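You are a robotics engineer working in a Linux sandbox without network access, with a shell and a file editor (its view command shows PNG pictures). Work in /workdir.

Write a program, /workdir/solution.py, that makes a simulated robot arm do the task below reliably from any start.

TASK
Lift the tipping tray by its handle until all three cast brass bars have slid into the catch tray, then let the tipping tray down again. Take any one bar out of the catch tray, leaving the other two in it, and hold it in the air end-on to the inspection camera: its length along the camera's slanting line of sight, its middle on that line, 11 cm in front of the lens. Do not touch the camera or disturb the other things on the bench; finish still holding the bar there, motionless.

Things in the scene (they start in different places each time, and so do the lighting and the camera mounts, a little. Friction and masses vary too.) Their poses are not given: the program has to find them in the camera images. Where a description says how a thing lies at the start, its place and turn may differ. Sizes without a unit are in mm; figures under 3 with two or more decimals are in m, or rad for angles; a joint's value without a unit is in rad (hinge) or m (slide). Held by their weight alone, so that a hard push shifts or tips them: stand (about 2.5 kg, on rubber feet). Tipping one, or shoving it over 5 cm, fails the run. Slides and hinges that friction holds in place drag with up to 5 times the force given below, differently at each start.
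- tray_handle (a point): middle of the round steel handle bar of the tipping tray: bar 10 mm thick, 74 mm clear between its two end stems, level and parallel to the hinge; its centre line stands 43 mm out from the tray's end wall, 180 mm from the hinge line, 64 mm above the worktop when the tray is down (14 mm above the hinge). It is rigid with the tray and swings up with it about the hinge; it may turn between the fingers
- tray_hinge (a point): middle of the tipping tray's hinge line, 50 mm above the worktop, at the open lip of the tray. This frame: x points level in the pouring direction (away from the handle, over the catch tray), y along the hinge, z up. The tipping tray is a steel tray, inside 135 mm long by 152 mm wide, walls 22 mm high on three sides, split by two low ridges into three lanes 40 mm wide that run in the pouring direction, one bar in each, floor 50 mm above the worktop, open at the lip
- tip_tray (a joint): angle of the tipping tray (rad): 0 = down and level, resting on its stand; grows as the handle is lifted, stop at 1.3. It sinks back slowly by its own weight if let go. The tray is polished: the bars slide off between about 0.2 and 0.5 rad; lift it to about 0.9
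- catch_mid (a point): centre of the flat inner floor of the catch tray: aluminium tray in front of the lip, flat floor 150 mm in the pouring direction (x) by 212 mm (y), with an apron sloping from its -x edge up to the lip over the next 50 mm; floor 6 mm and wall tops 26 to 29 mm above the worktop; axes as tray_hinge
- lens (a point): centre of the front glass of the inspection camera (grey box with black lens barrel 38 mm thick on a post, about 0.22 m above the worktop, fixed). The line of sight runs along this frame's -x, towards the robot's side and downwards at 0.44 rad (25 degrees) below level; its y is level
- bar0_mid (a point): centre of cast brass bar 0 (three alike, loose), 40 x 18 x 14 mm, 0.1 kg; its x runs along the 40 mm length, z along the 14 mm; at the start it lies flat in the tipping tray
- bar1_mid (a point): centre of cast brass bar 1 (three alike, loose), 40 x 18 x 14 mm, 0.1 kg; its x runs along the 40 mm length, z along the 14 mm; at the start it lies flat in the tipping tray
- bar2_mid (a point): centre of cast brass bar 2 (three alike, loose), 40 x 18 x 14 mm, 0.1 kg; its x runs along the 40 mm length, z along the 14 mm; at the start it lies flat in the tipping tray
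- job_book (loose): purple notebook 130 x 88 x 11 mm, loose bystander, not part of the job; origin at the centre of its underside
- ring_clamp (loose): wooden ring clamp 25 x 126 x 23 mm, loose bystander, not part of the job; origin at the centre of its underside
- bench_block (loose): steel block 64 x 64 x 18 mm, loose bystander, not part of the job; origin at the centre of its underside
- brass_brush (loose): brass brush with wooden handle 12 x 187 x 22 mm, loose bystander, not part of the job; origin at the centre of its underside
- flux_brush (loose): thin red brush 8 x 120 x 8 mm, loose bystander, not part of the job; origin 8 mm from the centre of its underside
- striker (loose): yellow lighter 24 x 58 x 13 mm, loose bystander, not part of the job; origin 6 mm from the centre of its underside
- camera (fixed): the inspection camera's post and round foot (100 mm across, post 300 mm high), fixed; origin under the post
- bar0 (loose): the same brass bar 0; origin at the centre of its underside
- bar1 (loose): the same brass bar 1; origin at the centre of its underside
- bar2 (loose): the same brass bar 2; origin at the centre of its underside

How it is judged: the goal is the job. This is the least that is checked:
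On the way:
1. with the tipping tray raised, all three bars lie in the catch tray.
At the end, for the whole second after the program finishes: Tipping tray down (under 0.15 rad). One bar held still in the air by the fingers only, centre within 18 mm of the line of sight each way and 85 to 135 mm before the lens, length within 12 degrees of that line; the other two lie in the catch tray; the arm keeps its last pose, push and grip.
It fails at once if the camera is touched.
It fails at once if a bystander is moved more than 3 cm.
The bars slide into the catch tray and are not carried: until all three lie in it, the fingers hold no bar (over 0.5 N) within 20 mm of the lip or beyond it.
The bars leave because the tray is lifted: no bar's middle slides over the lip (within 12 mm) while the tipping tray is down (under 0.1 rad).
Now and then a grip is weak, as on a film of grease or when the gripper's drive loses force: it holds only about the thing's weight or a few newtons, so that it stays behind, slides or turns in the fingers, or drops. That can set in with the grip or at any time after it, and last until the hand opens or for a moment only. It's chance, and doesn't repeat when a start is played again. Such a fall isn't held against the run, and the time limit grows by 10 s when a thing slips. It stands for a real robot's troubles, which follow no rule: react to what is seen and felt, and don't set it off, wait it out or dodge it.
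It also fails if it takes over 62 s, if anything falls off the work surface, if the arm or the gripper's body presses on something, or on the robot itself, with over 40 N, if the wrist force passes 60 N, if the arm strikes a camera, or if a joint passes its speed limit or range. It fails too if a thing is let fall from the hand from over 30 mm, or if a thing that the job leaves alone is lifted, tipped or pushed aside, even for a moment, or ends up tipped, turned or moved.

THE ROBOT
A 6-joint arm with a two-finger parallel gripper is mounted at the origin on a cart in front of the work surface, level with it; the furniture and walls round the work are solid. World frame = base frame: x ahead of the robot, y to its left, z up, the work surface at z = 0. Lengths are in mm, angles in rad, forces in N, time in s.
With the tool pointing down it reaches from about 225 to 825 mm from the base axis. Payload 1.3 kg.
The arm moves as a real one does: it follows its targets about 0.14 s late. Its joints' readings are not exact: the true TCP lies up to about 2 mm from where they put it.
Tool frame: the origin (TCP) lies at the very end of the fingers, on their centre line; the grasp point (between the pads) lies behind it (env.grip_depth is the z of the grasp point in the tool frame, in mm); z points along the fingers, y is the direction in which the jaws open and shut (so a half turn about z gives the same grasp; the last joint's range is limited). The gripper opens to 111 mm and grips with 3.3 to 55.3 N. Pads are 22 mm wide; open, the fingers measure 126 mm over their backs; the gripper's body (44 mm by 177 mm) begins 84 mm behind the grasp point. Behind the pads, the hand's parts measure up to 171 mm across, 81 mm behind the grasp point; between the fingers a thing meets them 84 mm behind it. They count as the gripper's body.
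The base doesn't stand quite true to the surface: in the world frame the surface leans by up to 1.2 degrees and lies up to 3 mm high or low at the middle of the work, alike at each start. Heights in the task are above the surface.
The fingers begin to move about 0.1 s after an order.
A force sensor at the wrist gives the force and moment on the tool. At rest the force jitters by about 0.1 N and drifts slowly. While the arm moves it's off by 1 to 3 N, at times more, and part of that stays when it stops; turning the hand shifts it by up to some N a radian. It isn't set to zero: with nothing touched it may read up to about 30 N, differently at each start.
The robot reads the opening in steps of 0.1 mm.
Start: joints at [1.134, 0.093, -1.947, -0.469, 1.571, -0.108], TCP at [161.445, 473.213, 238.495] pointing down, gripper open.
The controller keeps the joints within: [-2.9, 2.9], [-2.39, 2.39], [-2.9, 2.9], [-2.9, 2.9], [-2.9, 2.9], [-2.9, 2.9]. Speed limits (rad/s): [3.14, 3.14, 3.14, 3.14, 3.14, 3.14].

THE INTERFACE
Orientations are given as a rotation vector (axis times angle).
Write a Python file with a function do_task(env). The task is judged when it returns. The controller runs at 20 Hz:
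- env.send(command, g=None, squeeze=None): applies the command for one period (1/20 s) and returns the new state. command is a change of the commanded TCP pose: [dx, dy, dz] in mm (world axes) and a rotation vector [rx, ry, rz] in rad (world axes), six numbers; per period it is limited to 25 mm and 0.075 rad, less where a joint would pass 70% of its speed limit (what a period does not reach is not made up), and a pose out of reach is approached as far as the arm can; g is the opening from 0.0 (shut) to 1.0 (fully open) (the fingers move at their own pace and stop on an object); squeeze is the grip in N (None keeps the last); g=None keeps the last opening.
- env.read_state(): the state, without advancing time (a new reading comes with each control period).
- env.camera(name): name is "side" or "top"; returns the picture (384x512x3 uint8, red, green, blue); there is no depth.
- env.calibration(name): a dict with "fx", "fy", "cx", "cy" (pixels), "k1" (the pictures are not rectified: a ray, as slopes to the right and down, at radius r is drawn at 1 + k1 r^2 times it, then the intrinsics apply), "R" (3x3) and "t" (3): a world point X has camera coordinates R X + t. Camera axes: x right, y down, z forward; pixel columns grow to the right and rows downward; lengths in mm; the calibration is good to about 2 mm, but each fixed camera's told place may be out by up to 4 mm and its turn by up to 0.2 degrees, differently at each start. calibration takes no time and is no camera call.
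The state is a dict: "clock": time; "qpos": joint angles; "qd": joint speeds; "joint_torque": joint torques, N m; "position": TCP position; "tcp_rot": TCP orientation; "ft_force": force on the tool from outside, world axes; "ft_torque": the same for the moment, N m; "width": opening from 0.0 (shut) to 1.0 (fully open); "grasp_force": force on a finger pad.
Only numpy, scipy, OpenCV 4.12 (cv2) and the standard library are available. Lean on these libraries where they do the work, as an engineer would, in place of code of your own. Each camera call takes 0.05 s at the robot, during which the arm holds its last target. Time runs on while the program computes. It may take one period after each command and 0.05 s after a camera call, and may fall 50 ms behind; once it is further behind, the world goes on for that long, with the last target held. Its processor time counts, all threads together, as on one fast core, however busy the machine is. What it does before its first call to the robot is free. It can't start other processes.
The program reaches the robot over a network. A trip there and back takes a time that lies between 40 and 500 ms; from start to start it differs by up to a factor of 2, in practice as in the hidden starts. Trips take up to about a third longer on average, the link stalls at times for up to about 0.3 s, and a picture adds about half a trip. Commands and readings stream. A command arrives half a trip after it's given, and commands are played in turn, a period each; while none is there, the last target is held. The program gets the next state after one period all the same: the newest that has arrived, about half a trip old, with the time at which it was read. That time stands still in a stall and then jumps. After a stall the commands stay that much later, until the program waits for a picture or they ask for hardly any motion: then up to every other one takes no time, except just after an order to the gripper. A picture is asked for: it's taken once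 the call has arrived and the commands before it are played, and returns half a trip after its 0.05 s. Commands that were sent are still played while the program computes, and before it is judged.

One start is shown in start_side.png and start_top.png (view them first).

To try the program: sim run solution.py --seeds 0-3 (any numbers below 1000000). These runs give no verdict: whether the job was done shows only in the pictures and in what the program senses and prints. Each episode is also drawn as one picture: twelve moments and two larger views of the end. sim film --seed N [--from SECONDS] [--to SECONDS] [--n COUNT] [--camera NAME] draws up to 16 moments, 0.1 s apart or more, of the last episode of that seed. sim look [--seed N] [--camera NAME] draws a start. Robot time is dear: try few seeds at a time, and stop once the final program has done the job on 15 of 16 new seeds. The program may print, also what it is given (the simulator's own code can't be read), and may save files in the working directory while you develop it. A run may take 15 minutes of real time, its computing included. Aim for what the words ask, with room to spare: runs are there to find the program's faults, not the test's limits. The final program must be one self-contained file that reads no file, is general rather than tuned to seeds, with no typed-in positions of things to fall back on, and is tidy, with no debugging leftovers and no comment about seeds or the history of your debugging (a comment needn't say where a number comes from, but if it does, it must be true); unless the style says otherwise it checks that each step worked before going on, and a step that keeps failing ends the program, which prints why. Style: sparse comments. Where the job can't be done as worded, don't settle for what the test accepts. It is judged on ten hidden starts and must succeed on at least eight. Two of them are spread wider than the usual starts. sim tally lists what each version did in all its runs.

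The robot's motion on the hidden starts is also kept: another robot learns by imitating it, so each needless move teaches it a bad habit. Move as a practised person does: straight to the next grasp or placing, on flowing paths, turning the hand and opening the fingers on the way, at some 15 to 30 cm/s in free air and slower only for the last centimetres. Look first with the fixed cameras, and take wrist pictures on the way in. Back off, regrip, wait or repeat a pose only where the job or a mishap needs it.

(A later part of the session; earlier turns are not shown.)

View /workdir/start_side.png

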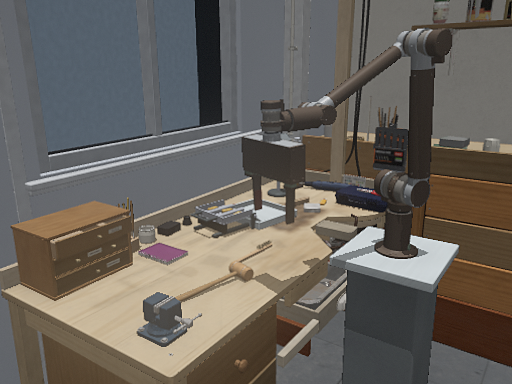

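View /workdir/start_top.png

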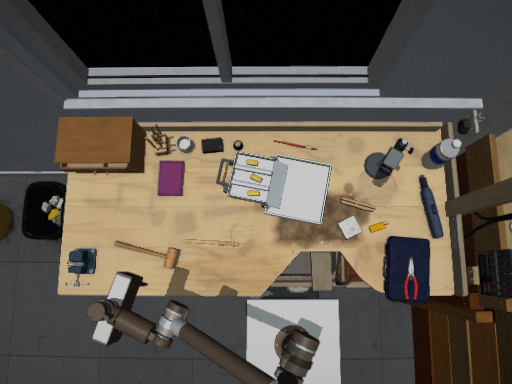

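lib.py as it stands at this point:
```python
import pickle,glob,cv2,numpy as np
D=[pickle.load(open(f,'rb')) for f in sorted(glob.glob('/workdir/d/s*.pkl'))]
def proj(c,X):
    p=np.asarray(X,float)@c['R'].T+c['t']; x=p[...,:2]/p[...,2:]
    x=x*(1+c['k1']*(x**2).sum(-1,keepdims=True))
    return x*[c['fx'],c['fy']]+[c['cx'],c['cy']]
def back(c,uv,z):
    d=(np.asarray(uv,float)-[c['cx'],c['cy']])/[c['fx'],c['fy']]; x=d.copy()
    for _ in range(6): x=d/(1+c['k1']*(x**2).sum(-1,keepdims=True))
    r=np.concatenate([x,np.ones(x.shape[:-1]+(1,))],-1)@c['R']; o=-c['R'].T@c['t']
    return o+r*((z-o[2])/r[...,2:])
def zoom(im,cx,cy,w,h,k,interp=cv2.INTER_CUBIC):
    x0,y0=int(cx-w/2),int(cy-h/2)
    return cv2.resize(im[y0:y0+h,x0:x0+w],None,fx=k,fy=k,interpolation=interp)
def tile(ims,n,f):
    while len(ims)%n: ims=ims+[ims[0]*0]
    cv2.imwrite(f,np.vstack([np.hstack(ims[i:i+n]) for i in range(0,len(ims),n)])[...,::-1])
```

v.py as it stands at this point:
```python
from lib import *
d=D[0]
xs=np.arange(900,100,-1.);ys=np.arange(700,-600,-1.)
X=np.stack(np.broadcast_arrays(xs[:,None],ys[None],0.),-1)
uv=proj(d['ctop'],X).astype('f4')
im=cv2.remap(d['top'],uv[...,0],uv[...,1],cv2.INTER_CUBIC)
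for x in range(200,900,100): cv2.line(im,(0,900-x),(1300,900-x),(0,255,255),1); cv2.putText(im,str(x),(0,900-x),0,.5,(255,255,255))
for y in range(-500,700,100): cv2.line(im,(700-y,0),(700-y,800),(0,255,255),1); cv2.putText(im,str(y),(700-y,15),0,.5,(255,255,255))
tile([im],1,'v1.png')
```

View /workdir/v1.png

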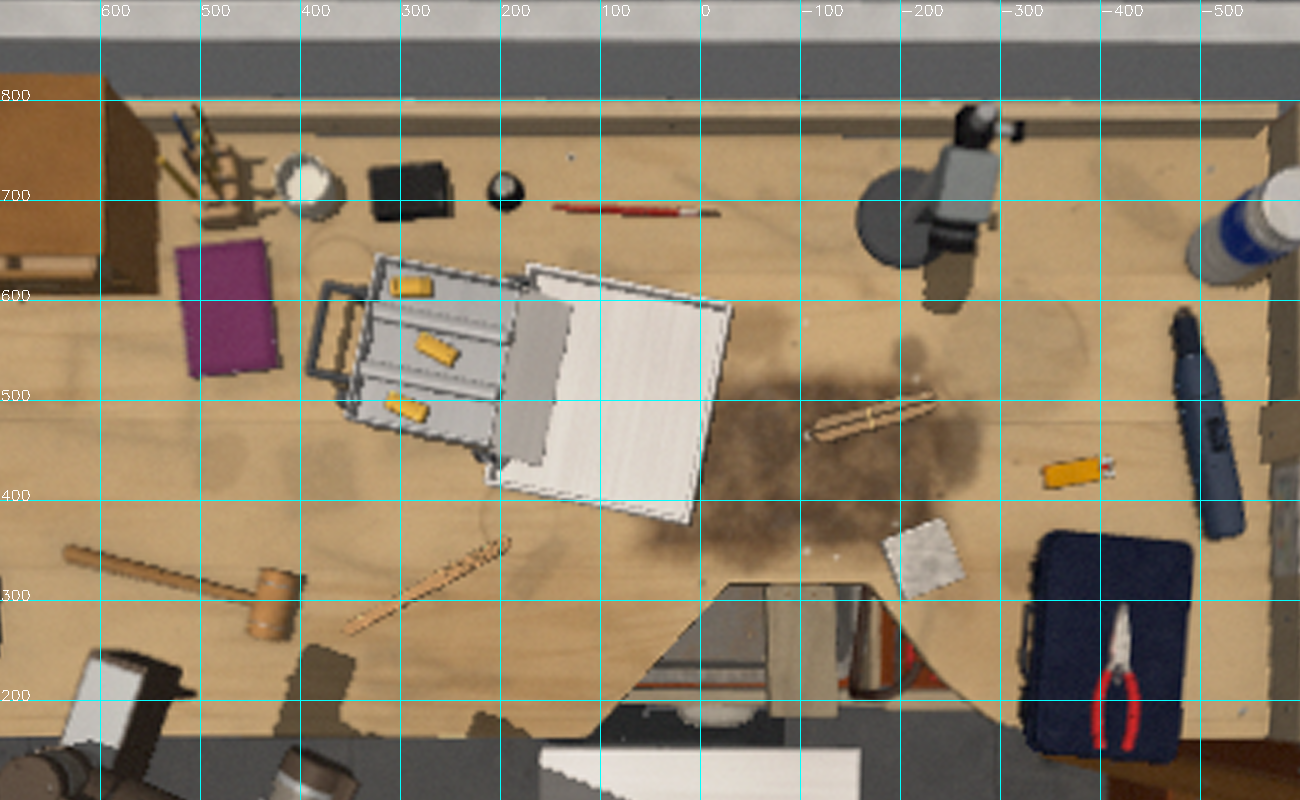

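```bash
cd /workdir; cat > touch.py <<'E'
import numpy as np, pickle
from scipy.spatial.transform import Rotation as Ro
def down(yaw): return Ro.from_euler('z',yaw)*Ro.from_rotvec([np.pi,0,0])
def do_task(env):
    L=[];pics=[]
    s=env.read_state()
    for i in range(16): s=env.send(np.zeros(6)); L.append((s,None,None))
    P=[s['position'].copy(),Ro.from_rotvec(s['tcp_rot'])]
    print('rest',s['position'],s['tcp_rot'])
    def step(p,r,g=None):
        s=env.send(np.r_[p-P[0],(r*P[1].inv()).as_rotvec()],g); P[:]=[p,r]; L.append((s,p,r.as_rotvec())); return s
    def move(p,r,v=250,g=None):
        p=np.array(p,float);p0,r0=P; w=(r*r0.inv()).as_rotvec()
        n=int(max(np.linalg.norm(p-p0)/v,np.linalg.norm(w)/.8,.3)*1.5*20)
        for i in range(1,n+1):
            u=i/n;u=u*u*(3-2*u); step(p0+(p-p0)*u,Ro.from_rotvec(w*u)*r0,g)
    def hold(n):
        for i in range(n): s=step(*P)
        return s
    def pic():
        pics.append(dict(top=env.camera('top'),side=env.camera('side'),s=L[-1][0]))
    for (x,y,yaw) in [(430,420,0),(290,140,0),(510,70,0),(640,-60,0),(400,-80,0)]:
        move([x,y,120],down(yaw),g=0); move([x,y,22],down(yaw)); s=hold(12); f0=s['ft_force']; print('err',s['position']-P[0])
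        for i in range(70):
            s=step(P[0]-[0,0,.5],P[1])
            if s['ft_force'][2]-f0[2]>3: break
        s=hold(10); print('touch',s['position'],P[0],s['ft_force']-f0,s['clock']); pic()
        move([x,y,120],P[1])
    pickle.dump(dict(L=L,pics=pics,ctop=env.calibration('top'),cside=env.calibration('side')),open('/workdir/touch.pkl','wb'))
E
sim run touch.py --seeds 0
```

```text
seed 0: ran (40.24 s)
  peaks (forces smoothed over 0.04 s; joint_speed as a share of its limit): {'wrist_N': 21.21, 'joint_speed': 0.53}
  printed:
    rest [158.41188999 469.60372726 228.19852132] [ 2.54787495  1.82234774 -0.04291064]
    err [ 3.16502528  4.66848585 11.1490151 ]
    touch [433.27214749 423.70781272   1.87451729] [430.  420.  -11.5] [-8.42717545 -7.05908061 14.24271053] 8.0667
    err [ 4.48318483  2.12349903 11.21447705]
    touch [293.13041405 143.76450981   2.79164928] [290. 140. -10.] [-7.37827486 -2.37662736 21.07995351] 15.875
    err [ 3.74724345  5.225419   11.04765875]
    touch [514.42596248  73.69269798   6.98056073] [510.  70.  -7.] [-9.54784557e+00 -1.50695322e-02  1.86029309e+01] 22.8667
    err [ 4.83548805  3.24524114 12.4562836 ]
    touch [ 6.43190930e+02 -5.62600664e+01 -5.24196429e-01] [640. -60. -13.] [-6.85184886  1.3440135   9.41760871] 30.15
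    err [ 4.08866844  3.15072226 12.13703102]
    touch [403.17696359 -76.33004006   1.53067163] [400. -80. -11.] [-8.55660901  2.28997968 17.71791041] 37.7667
seed 0 drawn, picture: /workdir/pics/film_15_0.png
1 run
```

```bash
cd /workdir; cat > v.py <<'E'
from lib import *
from scipy.spatial.transform import Rotation as Ro
np.set_printoptions(precision=2,suppress=True,linewidth=200)
T=pickle.load(open('touch.pkl','rb'))
for i,(s,p,r) in enumerate(T['L'][:190]):
    if i%2==0 or i>135: print(i,round(s['clock'],3),s['position'],None if p is None else s['position']-p,None if p is None else (Ro.from_rotvec(s['tcp_rot'])*Ro.from_rotvec(r).inv()).as_rotvec()*57.3,s['ft_force'],s['ft_torque'],round(s['width'],3),round(s['grasp_force'],1))
tile([zoom(p['side'],270,165,200,150,3) for p in T['pics']],3,'v1.png')
tile([p['top'] for p in T['pics']],3,'v2.png')
E
python3 v.py
```

View /workdir/v1.png

View /workdir/v2.png

```text
0 0.008 [158.72 469.95 228.89] None None [  3.95   7.18 -10.91] [ 0.2  -0.24 -0.09] 1.0 0.0
2 0.108 [158.14 468.84 226.92] None None [  3.29   6.94 -14.33] [ 0.16 -0.2  -0.08] 1.0 0.0
4 0.217 [158.23 469.23 227.57] None None [  2.95   7.75 -13.66] [ 0.16 -0.21 -0.08] 1.0 0.0
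6 0.267 [158.31 469.15 227.47] None None [  3.62   6.49 -14.24] [ 0.16 -0.23 -0.07] 1.0 0.0
8 0.417 [158.41 469.29 227.75] None None [  2.97   7.02 -13.53] [ 0.17 -0.22 -0.09] 1.0 0.0
10 0.517 [158.21 469.07 227.32] None None [  3.7    7.   -14.48] [ 0.19 -0.2  -0.07] 1.0 0.0
12 0.617 [158.5  469.89 228.67] None None [  3.54   7.59 -12.18] [ 0.19 -0.23 -0.07] 1.0 0.0
14 0.717 [158.41 469.6  228.2 ] None None [  3.21   7.17 -12.88] [ 0.21 -0.22 -0.06] 1.0 0.0
16 0.817 [158.24 469.08 227.35] [-0.55 -0.45 -0.7 ] [-0.13  0.06  0.1 ] [  3.23   6.92 -13.88] [ 0.18 -0.21 -0.09] 1.0 0.0
18 0.908 [158.48 469.76 228.47] [-3.24  0.76  1.59] [0.03 0.   0.87] [  3.77   7.11 -12.43] [ 0.19 -0.23 -0.08] 1.0 0.0
20 1.017 [158.7  469.65 228.41] [-8.64  1.67  3.77] [0.02 0.04 2.29] [  3.93   7.37 -12.66] [ 0.18 -0.21 -0.07] 0.977 0.0
22 1.108 [161.15 469.35 228.33] [-14.21   2.84   6.89] [ 0.06 -0.09  3.86] [  3.61   7.32 -14.  ] [ 0.15 -0.2  -0.07] 0.867 0.0
24 1.217 [167.12 470.   230.37] [-18.41   5.35  12.97] [ 0.56 -0.46  5.22] [  4.46   7.64 -13.58] [ 0.18 -0.22 -0.07] 0.716 0.0
26 1.308 [174.26 469.81 232.01] [-23.31   7.36  19.42] [ 0.98 -0.78  6.68] [  2.07   7.91 -13.05] [ 0.16 -0.2  -0.09] 0.586 0.0
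28 1.417 [185.01 469.1  231.1 ] [-26.22   9.14  23.94] [ 1.24 -1.05  7.63] [  3.25   7.25 -13.94] [ 0.13 -0.19 -0.08] 0.43 0.0
30 1.517 [196.99 467.95 227.69] [-29.22  10.73  26.5 ] [ 1.3  -1.22  8.58] [  4.67   8.27 -12.61] [ 0.14 -0.2  -0.09] 0.287 0.0
32 1.617 [209.94 465.4  222.08] [-32.34  11.11  27.29] [ 1.14 -1.23  9.39] [  4.08   7.85 -12.02] [ 0.14 -0.22 -0.07] 0.144 0.0
34 1.717 [224.48 462.87 216.41] [-34.65  11.66  28.34] [ 1.04 -1.3  10.02] [  5.46   8.61 -12.94] [ 0.12 -0.2  -0.09] 0.025 0.0
36 1.808 [238.75 460.18 210.59] [-37.79  12.15  29.45] [ 0.91 -1.34 10.85] [  4.62   7.52 -13.54] [ 0.12 -0.21 -0.09] 0.004 0.0
38 1.917 [256.08 456.08 202.33] [-38.13  11.28  28.24] [ 0.67 -1.3  10.8 ] [  6.65   6.54 -12.06] [ 0.11 -0.22 -0.08] 0.004 0.0
40 2.017 [272.16 451.47 193.53] [-39.72   9.89  26.47] [ 0.35 -1.18 10.94] [  5.72   6.22 -12.38] [ 0.1  -0.21 -0.06] 0.004 0.0
42 2.117 [288.78 447.2  185.02] [-40.5    8.8   24.89] [ 0.07 -1.06 10.91] [  4.96   5.67 -11.77] [ 0.07 -0.2  -0.06] 0.004 0.0
44 2.217 [306.48 444.16 178.29] [-39.66   8.84  24.88] [-0.02 -1.12 10.71] [  4.64   4.75 -12.38] [ 0.06 -0.19 -0.07] 0.004 0.0
46 2.317 [323.86 440.93 171.27] [-38.34   8.55  24.26] [-0.14 -1.12 10.35] [  5.91   7.05 -10.89] [ 0.06 -0.21 -0.06] 0.004 0.0
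48 2.417 [340.86 437.84 164.51] [-36.33   8.19  23.47] [-0.26 -1.14  9.81] [  7.05   5.52 -12.81] [ 0.05 -0.22 -0.06] 0.004 0.0
50 2.517 [357.15 434.84 157.99] [-33.68   7.69  22.39] [-0.36 -1.15  9.11] [  5.99   4.43 -13.13] [ 0.05 -0.22 -0.07] 0.004 0.0
52 2.608 [371.26 432.24 152.36] [-31.62   7.29  21.55] [-0.46 -1.15  8.57] [  6.91   4.14 -13.28] [ 0.03 -0.22 -0.05] 0.004 0.0
54 2.717 [386.59 429.41 146.2 ] [-26.45   6.31  19.45] [-0.54 -1.16  7.21] [  7.63   6.23 -14.22] [ 0.02 -0.2  -0.05] 0.004 0.0
56 2.817 [399.2  427.07 141.15] [-21.87   5.44  17.59] [-0.61 -1.17  6.  ] [  7.62   4.39 -12.83] [ 0.02 -0.18 -0.06] 0.004 0.0
58 2.917 [410.03 425.04 136.79] [-16.65   4.43  15.47] [-0.66 -1.18  4.63] [  8.54   4.02 -13.1 ] [ 0.02 -0.2  -0.06] 0.004 0.0
60 3.017 [419.02 423.55 133.36] [-10.6    3.48  13.21] [-0.68 -1.23  3.09] [  6.65   1.79 -11.82] [ 0.   -0.19 -0.07] 0.004 0.0
62 3.117 [426.42 422.94 131.54] [-3.58  2.94 13.82] [-0.61 -1.37  1.48] [  7.97   3.51 -13.25] [ 0.   -0.2  -0.06] 0.004 0.0
64 3.217 [431.24 422.27 130.42] [ 1.24  2.27 28.31] [-0.57 -1.46  0.41] [  7.3    2.78 -12.2 ] [-0.   -0.19 -0.06] 0.004 0.0
66 3.317 [434.31 422.37 128.86] [ 4.31  2.37 51.2 ] [-0.43 -1.66 -0.06] [  7.62   2.05 -12.23] [-0.03 -0.16 -0.05] 0.004 0.0
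68 3.408 [437.42 425.19 122.19] [ 7.42  5.19 70.74] [-0.07 -2.08 -0.13] [  6.54   3.22 -10.97] [ 0.01 -0.18 -0.03] 0.004 0.0
70 3.508 [437.58 426.31 102.51] [ 7.58  6.31 71.97] [-0.06 -2.09 -0.08] [  8.41   3.95 -13.43] [-0.02 -0.18 -0.05] 0.004 0.0
72 3.617 [436.36 426.76  74.85] [ 6.36  6.76 52.85] [-0.18 -1.94  0.02] [  6.79   2.96 -14.23] [-0.03 -0.18 -0.06] 0.004 0.0
74 3.717 [435.27 426.67  52.  ] [ 5.27  6.67 30.  ] [-0.3  -1.78  0.08] [  6.7    3.1  -13.59] [-0.01 -0.16 -0.06] 0.004 0.0
76 3.817 [435.07 425.65  38.67] [ 5.07  5.65 16.67] [-0.39 -1.7   0.02] [  8.59   3.26 -13.55] [-0.02 -0.18 -0.06] 0.004 0.0
78 3.917 [434.83 425.81  35.34] [ 4.83  5.81 13.34] [-0.31 -1.79  0.05] [  7.48   3.59 -13.26] [ 0.01 -0.18 -0.05] 0.004 0.0
80 4.017 [434.05 425.55  34.23] [ 4.05  5.55 12.23] [-0.33 -1.75  0.07] [  6.75   4.13 -12.5 ] [ 0.02 -0.16 -0.06] 0.004 0.0
82 4.117 [433.61 424.98  33.61] [ 3.61  4.98 11.61] [-0.38 -1.71  0.06] [  7.59   3.2  -12.6 ] [ 0.01 -0.17 -0.04] 0.004 0.0
84 4.217 [433.17 424.67  33.15] [ 3.17  4.67 11.15] [-0.42 -1.65  0.07] [  7.79   3.63 -12.31] [ 0.02 -0.18 -0.07] 0.004 0.0
86 4.317 [432.9  424.44  32.82] [ 2.9   4.44 11.82] [-0.46 -1.63  0.07] [  7.56   3.83 -12.83] [-0.01 -0.17 -0.05] 0.004 0.0
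88 4.417 [432.85 424.23  32.55] [ 2.85  4.23 12.55] [-0.47 -1.6   0.06] [  7.21   3.86 -12.85] [ 0.   -0.18 -0.05] 0.004 0.0
90 4.517 [433.09 423.87  31.79] [ 3.09  3.87 12.79] [-0.48 -1.6   0.02] [  7.38   3.41 -12.89] [ 0.01 -0.19 -0.05] 0.004 0.0
92 4.608 [433.09 423.67  30.8 ] [ 3.09  3.67 12.8 ] [-0.5  -1.58  0.  ] [  7.21   3.59 -12.53] [-0.01 -0.18 -0.06] 0.004 0.0
94 4.708 [433.13 423.57  29.77] [ 3.13  3.57 12.77] [-0.5  -1.58 -0.  ] [  7.15   3.23 -12.37] [ 0.   -0.17 -0.07] 0.004 0.0
96 4.817 [433.11 423.55  28.66] [ 3.11  3.55 12.66] [-0.51 -1.57 -0.  ] [  7.3    3.4  -12.89] [ 0.01 -0.19 -0.06] 0.004 0.0
98 4.908 [433.11 423.55  27.74] [ 3.11  3.55 12.74] [-0.51 -1.57 -0.  ] [  7.73   3.31 -12.88] [ 0.   -0.15 -0.06] 0.004 0.0
100 5.017 [433.1  423.54  26.65] [ 3.1   3.54 12.65] [-0.51 -1.57 -0.  ] [  7.21   3.21 -12.82] [-0.01 -0.16 -0.06] 0.004 0.0
102 5.108 [433.11 423.54  25.74] [ 3.11  3.54 12.74] [-0.51 -1.57 -0.  ] [  6.83   3.18 -12.68] [-0.01 -0.16 -0.05] 0.004 0.0
104 5.208 [433.1  423.54  24.74] [ 3.1   3.54 12.74] [-0.51 -1.57 -0.  ] [  7.16   2.92 -12.74] [-0.   -0.16 -0.05] 0.004 0.0
106 5.317 [433.11 423.54  23.66] [ 3.11  3.54 12.66] [-0.51 -1.57 -0.01] [  7.33   3.23 -13.  ] [-0.   -0.18 -0.05] 0.004 0.0
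108 5.417 [433.1  423.54  22.66] [ 3.1   3.54 12.66] [-0.51 -1.57 -0.  ] [  7.21   3.63 -13.01] [ 0.   -0.15 -0.06] 0.004 0.0
110 5.5 [433.11 423.54  21.83] [ 3.11  3.54 12.83] [-0.51 -1.57 -0.01] [  6.98   3.1  -12.88] [-0.01 -0.17 -0.06] 0.004 0.0
112 5.608 [433.11 423.54  20.75] [ 3.11  3.54 12.75] [-0.51 -1.57 -0.01] [  7.39   3.63 -12.41] [-0.01 -0.17 -0.05] 0.004 0.0
114 5.717 [433.11 423.54  19.66] [ 3.11  3.54 12.66] [-0.51 -1.57 -0.  ] [  7.58   3.11 -12.78] [-0.02 -0.19 -0.06] 0.004 0.0
116 5.808 [433.11 423.54  18.74] [ 3.11  3.54 12.74] [-0.51 -1.57 -0.  ] [  7.59   3.79 -12.74] [-0.01 -0.16 -0.06] 0.004 0.0
118 5.917 [433.11 423.54  17.66] [ 3.11  3.54 12.66] [-0.51 -1.57 -0.  ] [  7.81   3.27 -12.5 ] [ 0.01 -0.17 -0.05] 0.004 0.0
120 6.008 [433.1  423.54  16.75] [ 3.1   3.54 12.75] [-0.51 -1.57 -0.  ] [  7.42   3.76 -12.49] [ 0.02 -0.17 -0.05] 0.004 0.0
122 6.117 [433.11 423.54  15.66] [ 3.11  3.54 12.66] [-0.51 -1.57 -0.  ] [  7.31   3.74 -12.95] [ 0.01 -0.17 -0.07] 0.004 0.0
124 6.217 [433.1  423.54  14.66] [ 3.1   3.54 12.66] [-0.51 -1.57 -0.  ] [  7.42   2.93 -12.62] [ 0.01 -0.19 -0.07] 0.004 0.0
126 6.308 [433.11 423.54  13.74] [ 3.11  3.54 12.74] [-0.51 -1.57 -0.  ] [  7.06   3.33 -12.96] [ 0.01 -0.18 -0.06] 0.004 0.0
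128 6.408 [433.1  423.54  12.74] [ 3.1   3.54 12.74] [-0.51 -1.57  0.01] [  7.55   3.51 -12.71] [-0.02 -0.19 -0.07] 0.004 0.0
130 6.517 [433.11 423.54  11.66] [ 3.11  3.54 12.66] [-0.51 -1.57  0.01] [  7.02   3.14 -12.72] [ 0.   -0.18 -0.07] 0.004 0.0
132 6.608 [433.11 423.54  10.74] [ 3.11  3.54 12.74] [-0.51 -1.57  0.01] [  7.33   3.6  -12.8 ] [-0.02 -0.17 -0.06] 0.004 0.0
134 6.717 [433.1  423.54   9.66] [ 3.1   3.54 12.66] [-0.51 -1.57  0.01] [  7.38   3.39 -12.45] [ 0.   -0.17 -0.06] 0.004 0.0
136 6.817 [433.11 423.54   8.67] [ 3.11  3.54 12.67] [-0.51 -1.57  0.01] [  7.32   3.55 -12.94] [ 0.01 -0.16 -0.05] 0.004 0.0
137 6.867 [433.11 423.54   8.16] [ 3.11  3.54 12.66] [-0.51 -1.57  0.01] [  7.13   3.76 -12.54] [ 0.01 -0.16 -0.06] 0.004 0.0
138 6.917 [433.1  423.54   7.66] [ 3.1   3.54 12.66] [-0.51 -1.57  0.01] [  6.78   3.64 -12.38] [ 0.   -0.19 -0.06] 0.004 0.0
139 6.967 [433.1  423.54   7.16] [ 3.1   3.54 12.66] [-0.51 -1.57  0.01] [  6.92   3.43 -12.56] [ 0.   -0.17 -0.06] 0.004 0.0
140 7.017 [433.1  423.54   6.66] [ 3.1   3.54 12.66] [-0.51 -1.57  0.01] [  7.05   3.51 -12.69] [ 0.01 -0.17 -0.05] 0.004 0.0
141 7.058 [433.11 423.54   6.24] [ 3.11  3.54 12.74] [-0.51 -1.57  0.01] [  7.13   3.46 -12.62] [-0.   -0.16 -0.04] 0.004 0.0
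142 7.108 [433.1  423.54   5.74] [ 3.1   3.54 12.74] [-0.51 -1.57  0.01] [  6.89   3.9  -12.57] [-0.   -0.16 -0.06] 0.004 0.0
143 7.158 [433.1  423.55   5.24] [ 3.1   3.55 12.74] [-0.51 -1.57  0.01] [  7.36   4.02 -11.96] [ 0.01 -0.17 -0.05] 0.004 0.0
144 7.217 [433.11 423.54   4.66] [ 3.11  3.54 12.66] [-0.51 -1.57  0.01] [  7.14   3.87 -12.72] [ 0.01 -0.18 -0.06] 0.004 0.0
145 7.258 [433.11 423.54   4.24] [ 3.11  3.54 12.74] [-0.51 -1.57  0.01] [  7.27   3.74 -12.86] [-0.   -0.17 -0.07] 0.004 0.0
146 7.317 [433.11 423.54   3.66] [ 3.11  3.54 12.66] [-0.51 -1.57  0.01] [  7.58   3.44 -12.74] [-0.01 -0.18 -0.05] 0.004 0.0
147 7.367 [433.11 423.54   3.16] [ 3.11  3.54 12.66] [-0.51 -1.57  0.01] [  7.44   3.58 -12.76] [-0.   -0.17 -0.05] 0.004 0.0
148 7.417 [433.11 423.54   2.66] [ 3.11  3.54 12.66] [-0.51 -1.57  0.01] [  7.03   3.43 -12.82] [-0.01 -0.16 -0.04] 0.004 0.0
149 7.458 [433.1  423.54   2.25] [ 3.1   3.54 12.75] [-0.51 -1.57  0.01] [  7.34   3.54 -12.64] [-0.01 -0.18 -0.05] 0.004 0.0
150 7.508 [433.18 423.62   2.13] [ 3.18  3.62 13.13] [-0.49 -1.6   0.17] [  6.27   2.72 -10.96] [-0.18  0.05 -0.07] 0.004 0.8
151 7.567 [433.22 423.69   2.04] [ 3.22  3.69 13.54] [-0.47 -1.64  0.51] [ 4.94  1.22 -7.59] [-0.5   0.39 -0.01] 0.004 2.5
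152 7.617 [433.23 423.68   1.97] [ 3.23  3.68 13.47] [-0.46 -1.66  0.4 ] [ 3.07 -0.32 -4.33] [-0.82  0.77 -0.07] 0.004 4.1
153 7.658 [433.25 423.69   1.94] [ 3.25  3.69 13.44] [-0.45 -1.69  0.41] [ 2.01 -1.18 -2.53] [-1.03  1.01 -0.05] 0.004 5.1
154 7.717 [433.26 423.7    1.9 ] [ 3.26  3.7  13.4 ] [-0.44 -1.72  0.42] [ 0.8  -2.4   0.02] [-1.26  1.31 -0.05] 0.004 6.4
155 7.767 [433.27 423.71   1.88] [ 3.27  3.71 13.38] [-0.43 -1.74  0.43] [-0.14 -3.19  1.31] [-1.39  1.47 -0.07] 0.004 7.0
156 7.817 [433.27 423.71   1.87] [ 3.27  3.71 13.37] [-0.42 -1.76  0.43] [-0.44 -3.09  1.74] [-1.46  1.54 -0.06] 0.004 7.2
157 7.858 [433.27 423.71   1.87] [ 3.27  3.71 13.37] [-0.42 -1.76  0.43] [-0.64 -3.53  1.86] [-1.47  1.54 -0.06] 0.004 7.3
158 7.908 [433.27 423.71   1.88] [ 3.27  3.71 13.38] [-0.42 -1.77  0.43] [-0.63 -3.52  1.79] [-1.47  1.55 -0.06] 0.004 7.3
159 7.967 [433.27 423.71   1.88] [ 3.27  3.71 13.38] [-0.41 -1.77  0.43] [-0.66 -3.5   1.76] [-1.46  1.57 -0.07] 0.004 7.3
160 8.017 [433.27 423.71   1.88] [ 3.27  3.71 13.38] [-0.41 -1.77  0.43] [-0.54 -3.6   2.07] [-1.47  1.56 -0.05] 0.004 7.3
161 8.067 [433.27 423.71   1.87] [ 3.27  3.71 13.37] [-0.41 -1.77  0.43] [-0.64 -3.43  1.93] [-1.46  1.56 -0.06] 0.004 7.3
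162 8.458 [433.27 423.71   1.87] [ 3.27  3.71 11.7 ] [-0.41 -1.77  0.43] [-0.44 -3.31  1.93] [-1.46  1.54 -0.05] 0.004 7.3
163 8.525 [433.27 423.71   1.87] [3.27 3.71 6.98] [-0.41 -1.77  0.43] [-0.81 -3.44  1.93] [-1.46  1.55 -0.06] 0.004 7.3
164 8.567 [433.27 423.71   1.88] [ 3.27  3.71 -0.3 ] [-0.41 -1.77  0.43] [-0.49 -3.33  1.96] [-1.48  1.55 -0.06] 0.004 7.3
165 8.608 [433.28 423.71   1.88] [ 3.28  3.71 -9.68] [-0.41 -1.77  0.43] [-0.69 -3.53  2.  ] [-1.47  1.55 -0.05] 0.004 7.3
166 8.675 [433.22 423.67   1.96] [  3.22   3.67 -20.64] [-0.45 -1.71  0.41] [ 3.84  0.11 -4.53] [-0.68  0.63 -0.05] 0.004 4.3
167 8.725 [432.23 422.61   2.24] [  2.23   2.61 -32.55] [-0.65 -1.37  0.19] [  9.56   4.85 -12.25] [ 0.13 -0.26 -0.08] 0.004 0.1
168 8.775 [429.93 420.12   4.35] [ -0.07   0.12 -43.33] [-1.13 -0.87  0.15] [  8.81   2.63 -15.3 ] [-0.05 -0.14 -0.05] 0.004 0.0
169 8.825 [429.71 419.97  12.18] [ -0.29  -0.03 -48.63] [-1.13 -0.86  0.15] [  7.46   3.64 -15.28] [-0.01 -0.2  -0.05] 0.004 0.0
170 8.867 [429.3  419.9   20.26] [ -0.7   -0.1  -53.46] [-1.13 -0.81  0.16] [  6.39   3.6  -14.48] [ 0.02 -0.16 -0.04] 0.004 0.0
171 8.917 [428.83 419.69  30.71] [ -1.17  -0.31 -55.2 ] [-1.19 -0.73  0.18] [  6.37   3.4  -12.39] [ 0.01 -0.16 -0.05] 0.004 0.0
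172 8.967 [428.86 419.89  42.66] [ -1.14  -0.11 -54.27] [-1.19 -0.73  0.19] [  6.34   1.64 -11.68] [-0.   -0.18 -0.06] 0.004 0.0
173 9.025 [429.27 420.42  57.68] [ -0.73   0.42 -48.64] [-1.14 -0.8   0.2 ] [  7.21   2.94 -11.44] [ 0.01 -0.17 -0.05] 0.004 0.0
174 9.075 [429.66 420.74  70.46] [ -0.34   0.74 -43.15] [-1.1  -0.86  0.2 ] [  7.01   2.6  -11.95] [ 0.   -0.19 -0.06] 0.004 0.0
175 9.125 [430.02 420.89  82.59] [  0.02   0.89 -35.74] [-1.07 -0.9   0.19] [  7.8    3.18 -11.4 ] [ 0.01 -0.18 -0.05] 0.004 0.0
176 9.167 [430.15 421.14  91.92] [  0.15   1.14 -28.08] [-1.04 -0.93  0.2 ] [  7.77   3.08 -12.8 ] [ 0.   -0.19 -0.04] 0.004 0.0
177 9.225 [430.42 421.36 103.32] [  0.72   1.96 -16.68] [-1.   -0.98  0.2 ] [  6.58   3.14 -13.37] [ 0.02 -0.18 -0.06] 0.004 0.0
178 9.267 [430.65 421.44 109.9 ] [  1.83   3.81 -10.1 ] [-0.97 -1.02  0.19] [  8.36   3.32 -11.91] [-0.   -0.18 -0.06] 0.004 0.0
179 9.325 [430.67 421.59 116.32] [ 3.28  6.81 -3.68] [-0.94 -1.05  0.18] [  7.91   3.83 -12.25] [-0.01 -0.19 -0.06] 0.004 0.0
180 9.375 [430.48 421.37 119.63] [ 5.04 10.48 -0.37] [-0.95 -1.05  0.16] [  7.64   3.65 -12.43] [ 0.02 -0.18 -0.05] 0.004 0.0
181 9.417 [430.13 420.96 121.55] [ 7.1  14.91  1.55] [-0.93 -1.06  0.15] [  7.21   3.11 -12.69] [-0.03 -0.17 -0.05] 0.004 0.0
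182 9.45 [430.03 420.78 123.17] [ 9.88 20.48  3.17] [-0.87 -1.12  0.14] [  7.01   3.5  -13.02] [-0.01 -0.14 -0.04] 0.004 0.0
183 9.517 [430.69 419.62 127.79] [13.83 25.89  7.79] [-0.59 -1.46  0.09] [  7.4    4.17 -12.43] [ 0.04 -0.2  -0.06] 0.004 0.0
184 9.575 [429.11 415.73 129.42] [15.91 29.34  9.42] [-0.58 -1.51  0.07] [  7.62   3.17 -12.51] [-0.03 -0.16 -0.06] 0.004 0.0
185 9.617 [427.85 413.2  129.42] [18.67 34.84  9.42] [-0.6  -1.48  0.05] [  8.48   3.19 -12.42] [-0.02 -0.18 -0.04] 0.004 0.0
186 9.675 [425.87 409.68 129.62] [21.02 39.98  9.62] [-0.57 -1.5   0.07] [  8.07   2.96 -11.88] [ 0.03 -0.2  -0.06] 0.004 0.0
187 9.725 [423.59 405.17 129.97] [23.35 44.7   9.97] [-0.53 -1.52  0.07] [  7.28   3.88 -13.57] [ 0.02 -0.21 -0.06] 0.004 0.0
188 9.775 [420.82 399.3  130.17] [25.45 48.55 10.17] [-0.53 -1.54  0.06] [  7.63   3.98 -12.75] [ 0.02 -0.2  -0.06] 0.004 0.0
189 9.825 [417.5  392.49 130.26] [27.2  51.9  10.26] [-0.53 -1.54  0.05] [  8.34   3.99 -12.94] [ 0.03 -0.18 -0.08] 0.004 0.0
```

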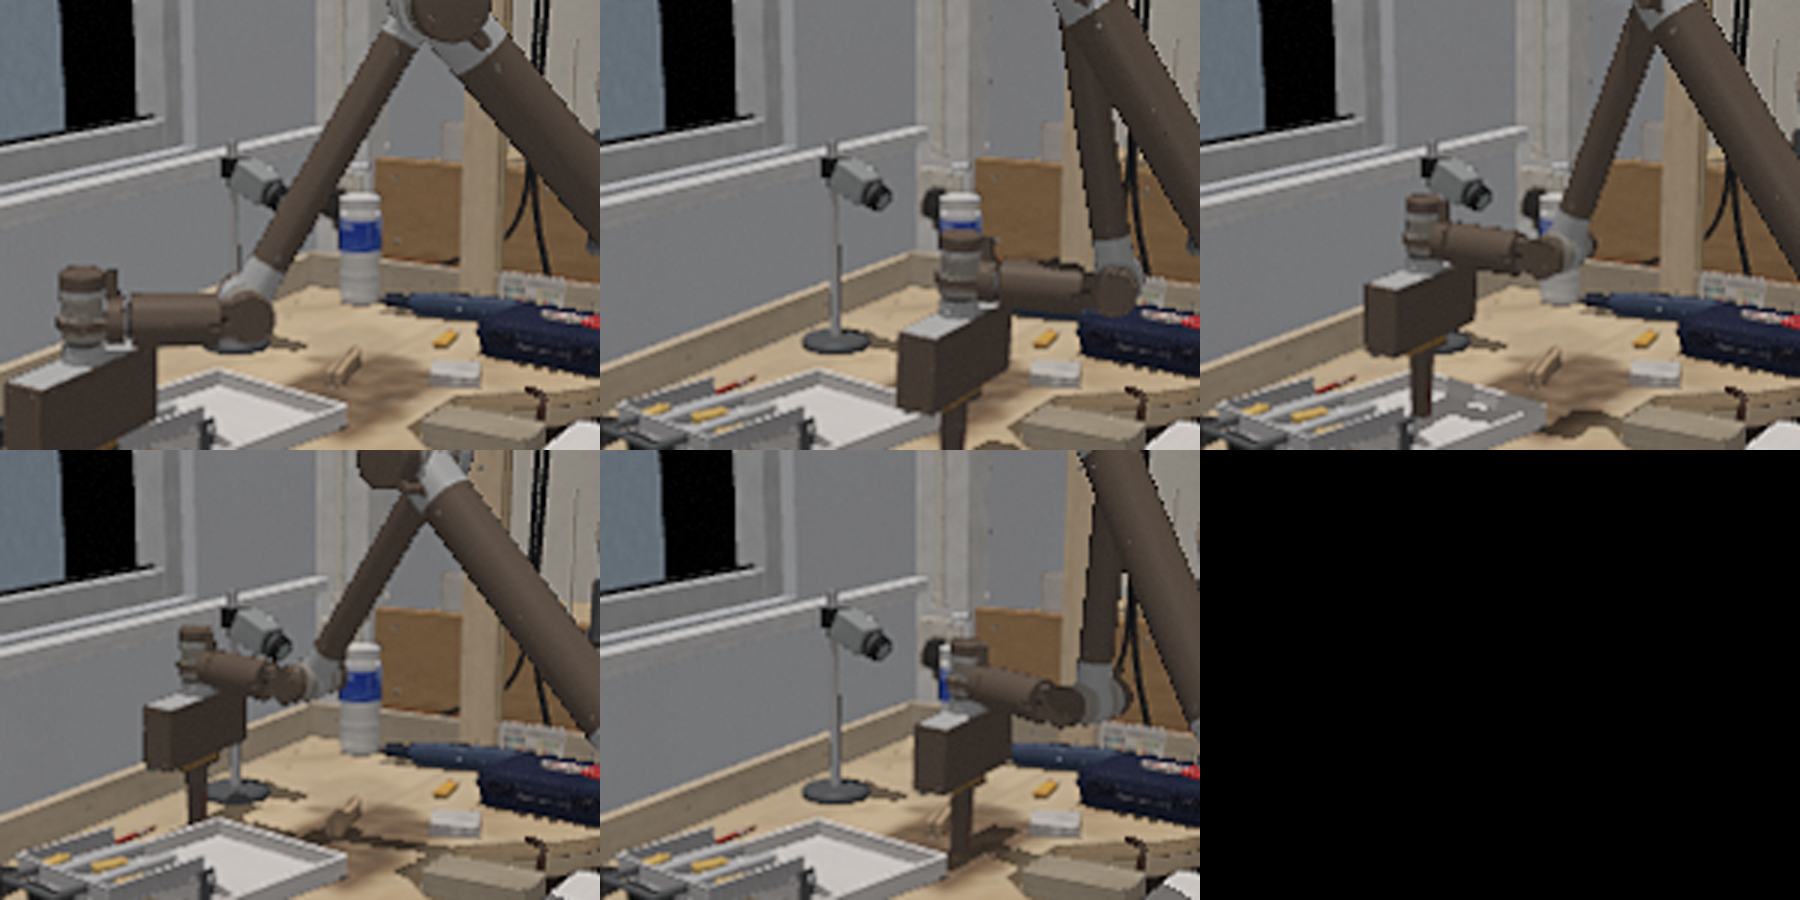

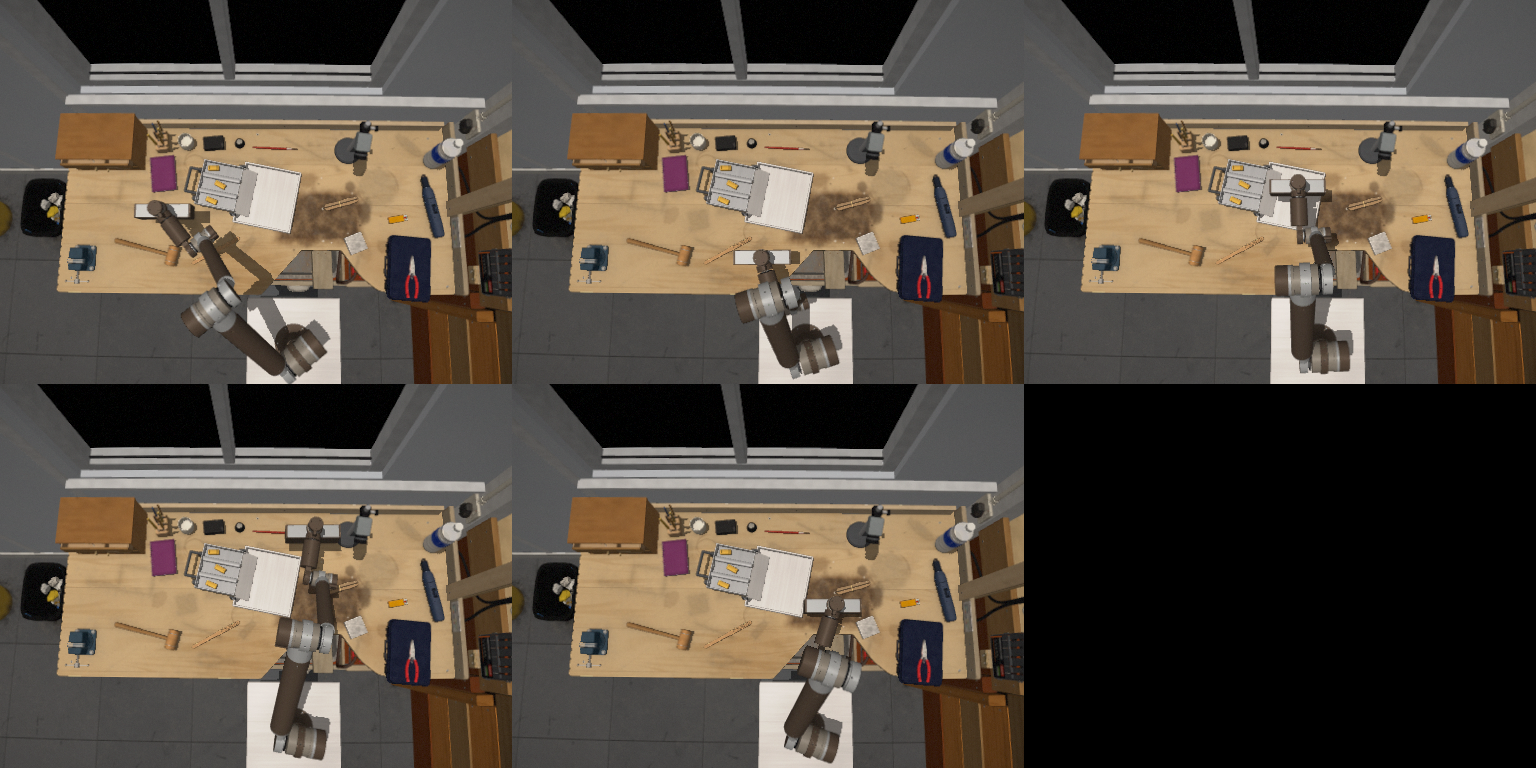

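```bash
cd /workdir; cat > v.py <<'E'
from lib import *
T=pickle.load(open('touch.pkl','rb'))
a=np.mean([T['pics'][i]['side'] for i in (1,4)],0).astype('u1'); b=np.mean([T['pics'][i]['top'] for i in (0,1,2,4)],0).astype('u1')
tile([zoom(a,255,175,60,90,12),zoom(b,358,150,60,90,12)],2,'v1.png')
# cart and bench consistency
ims=[]
for d in D:
    xs=np.arange(340,100,-1.);ys=np.arange(220,-220,-1.)
    X=np.stack(np.broadcast_arrays(xs[:,None],ys[None],0.),-1)
    uv=proj(d['ctop'],X).astype('f4')
    im=cv2.remap(d['top'],uv[...,0],uv[...,1],cv2.INTER_CUBIC); ims.append(im)
g=[cv2.cvtColor(i,cv2.COLOR_RGB2GRAY).astype('f4') for i in ims]
for x in g:
    w=np.eye(2,3,dtype='f4'); _,w=cv2.findTransformECC(g[0],x,w,cv2.MOTION_TRANSLATION); print(w[:,2].round(1))
E
python3 v.py
```

View /workdir/v1.png

```text
[-0. -0.]
[-4.1  5.6]
[ 0.4 -0.3]
[5.4 3.2]
[-1.1  7.6]
[0.2 4.6]
[3.5 2. ]
[0.3 0.5]
[1.6 4.8]
[-0.6 -1.8]
[-1.5  2.7]
[1.7 8.7]
```

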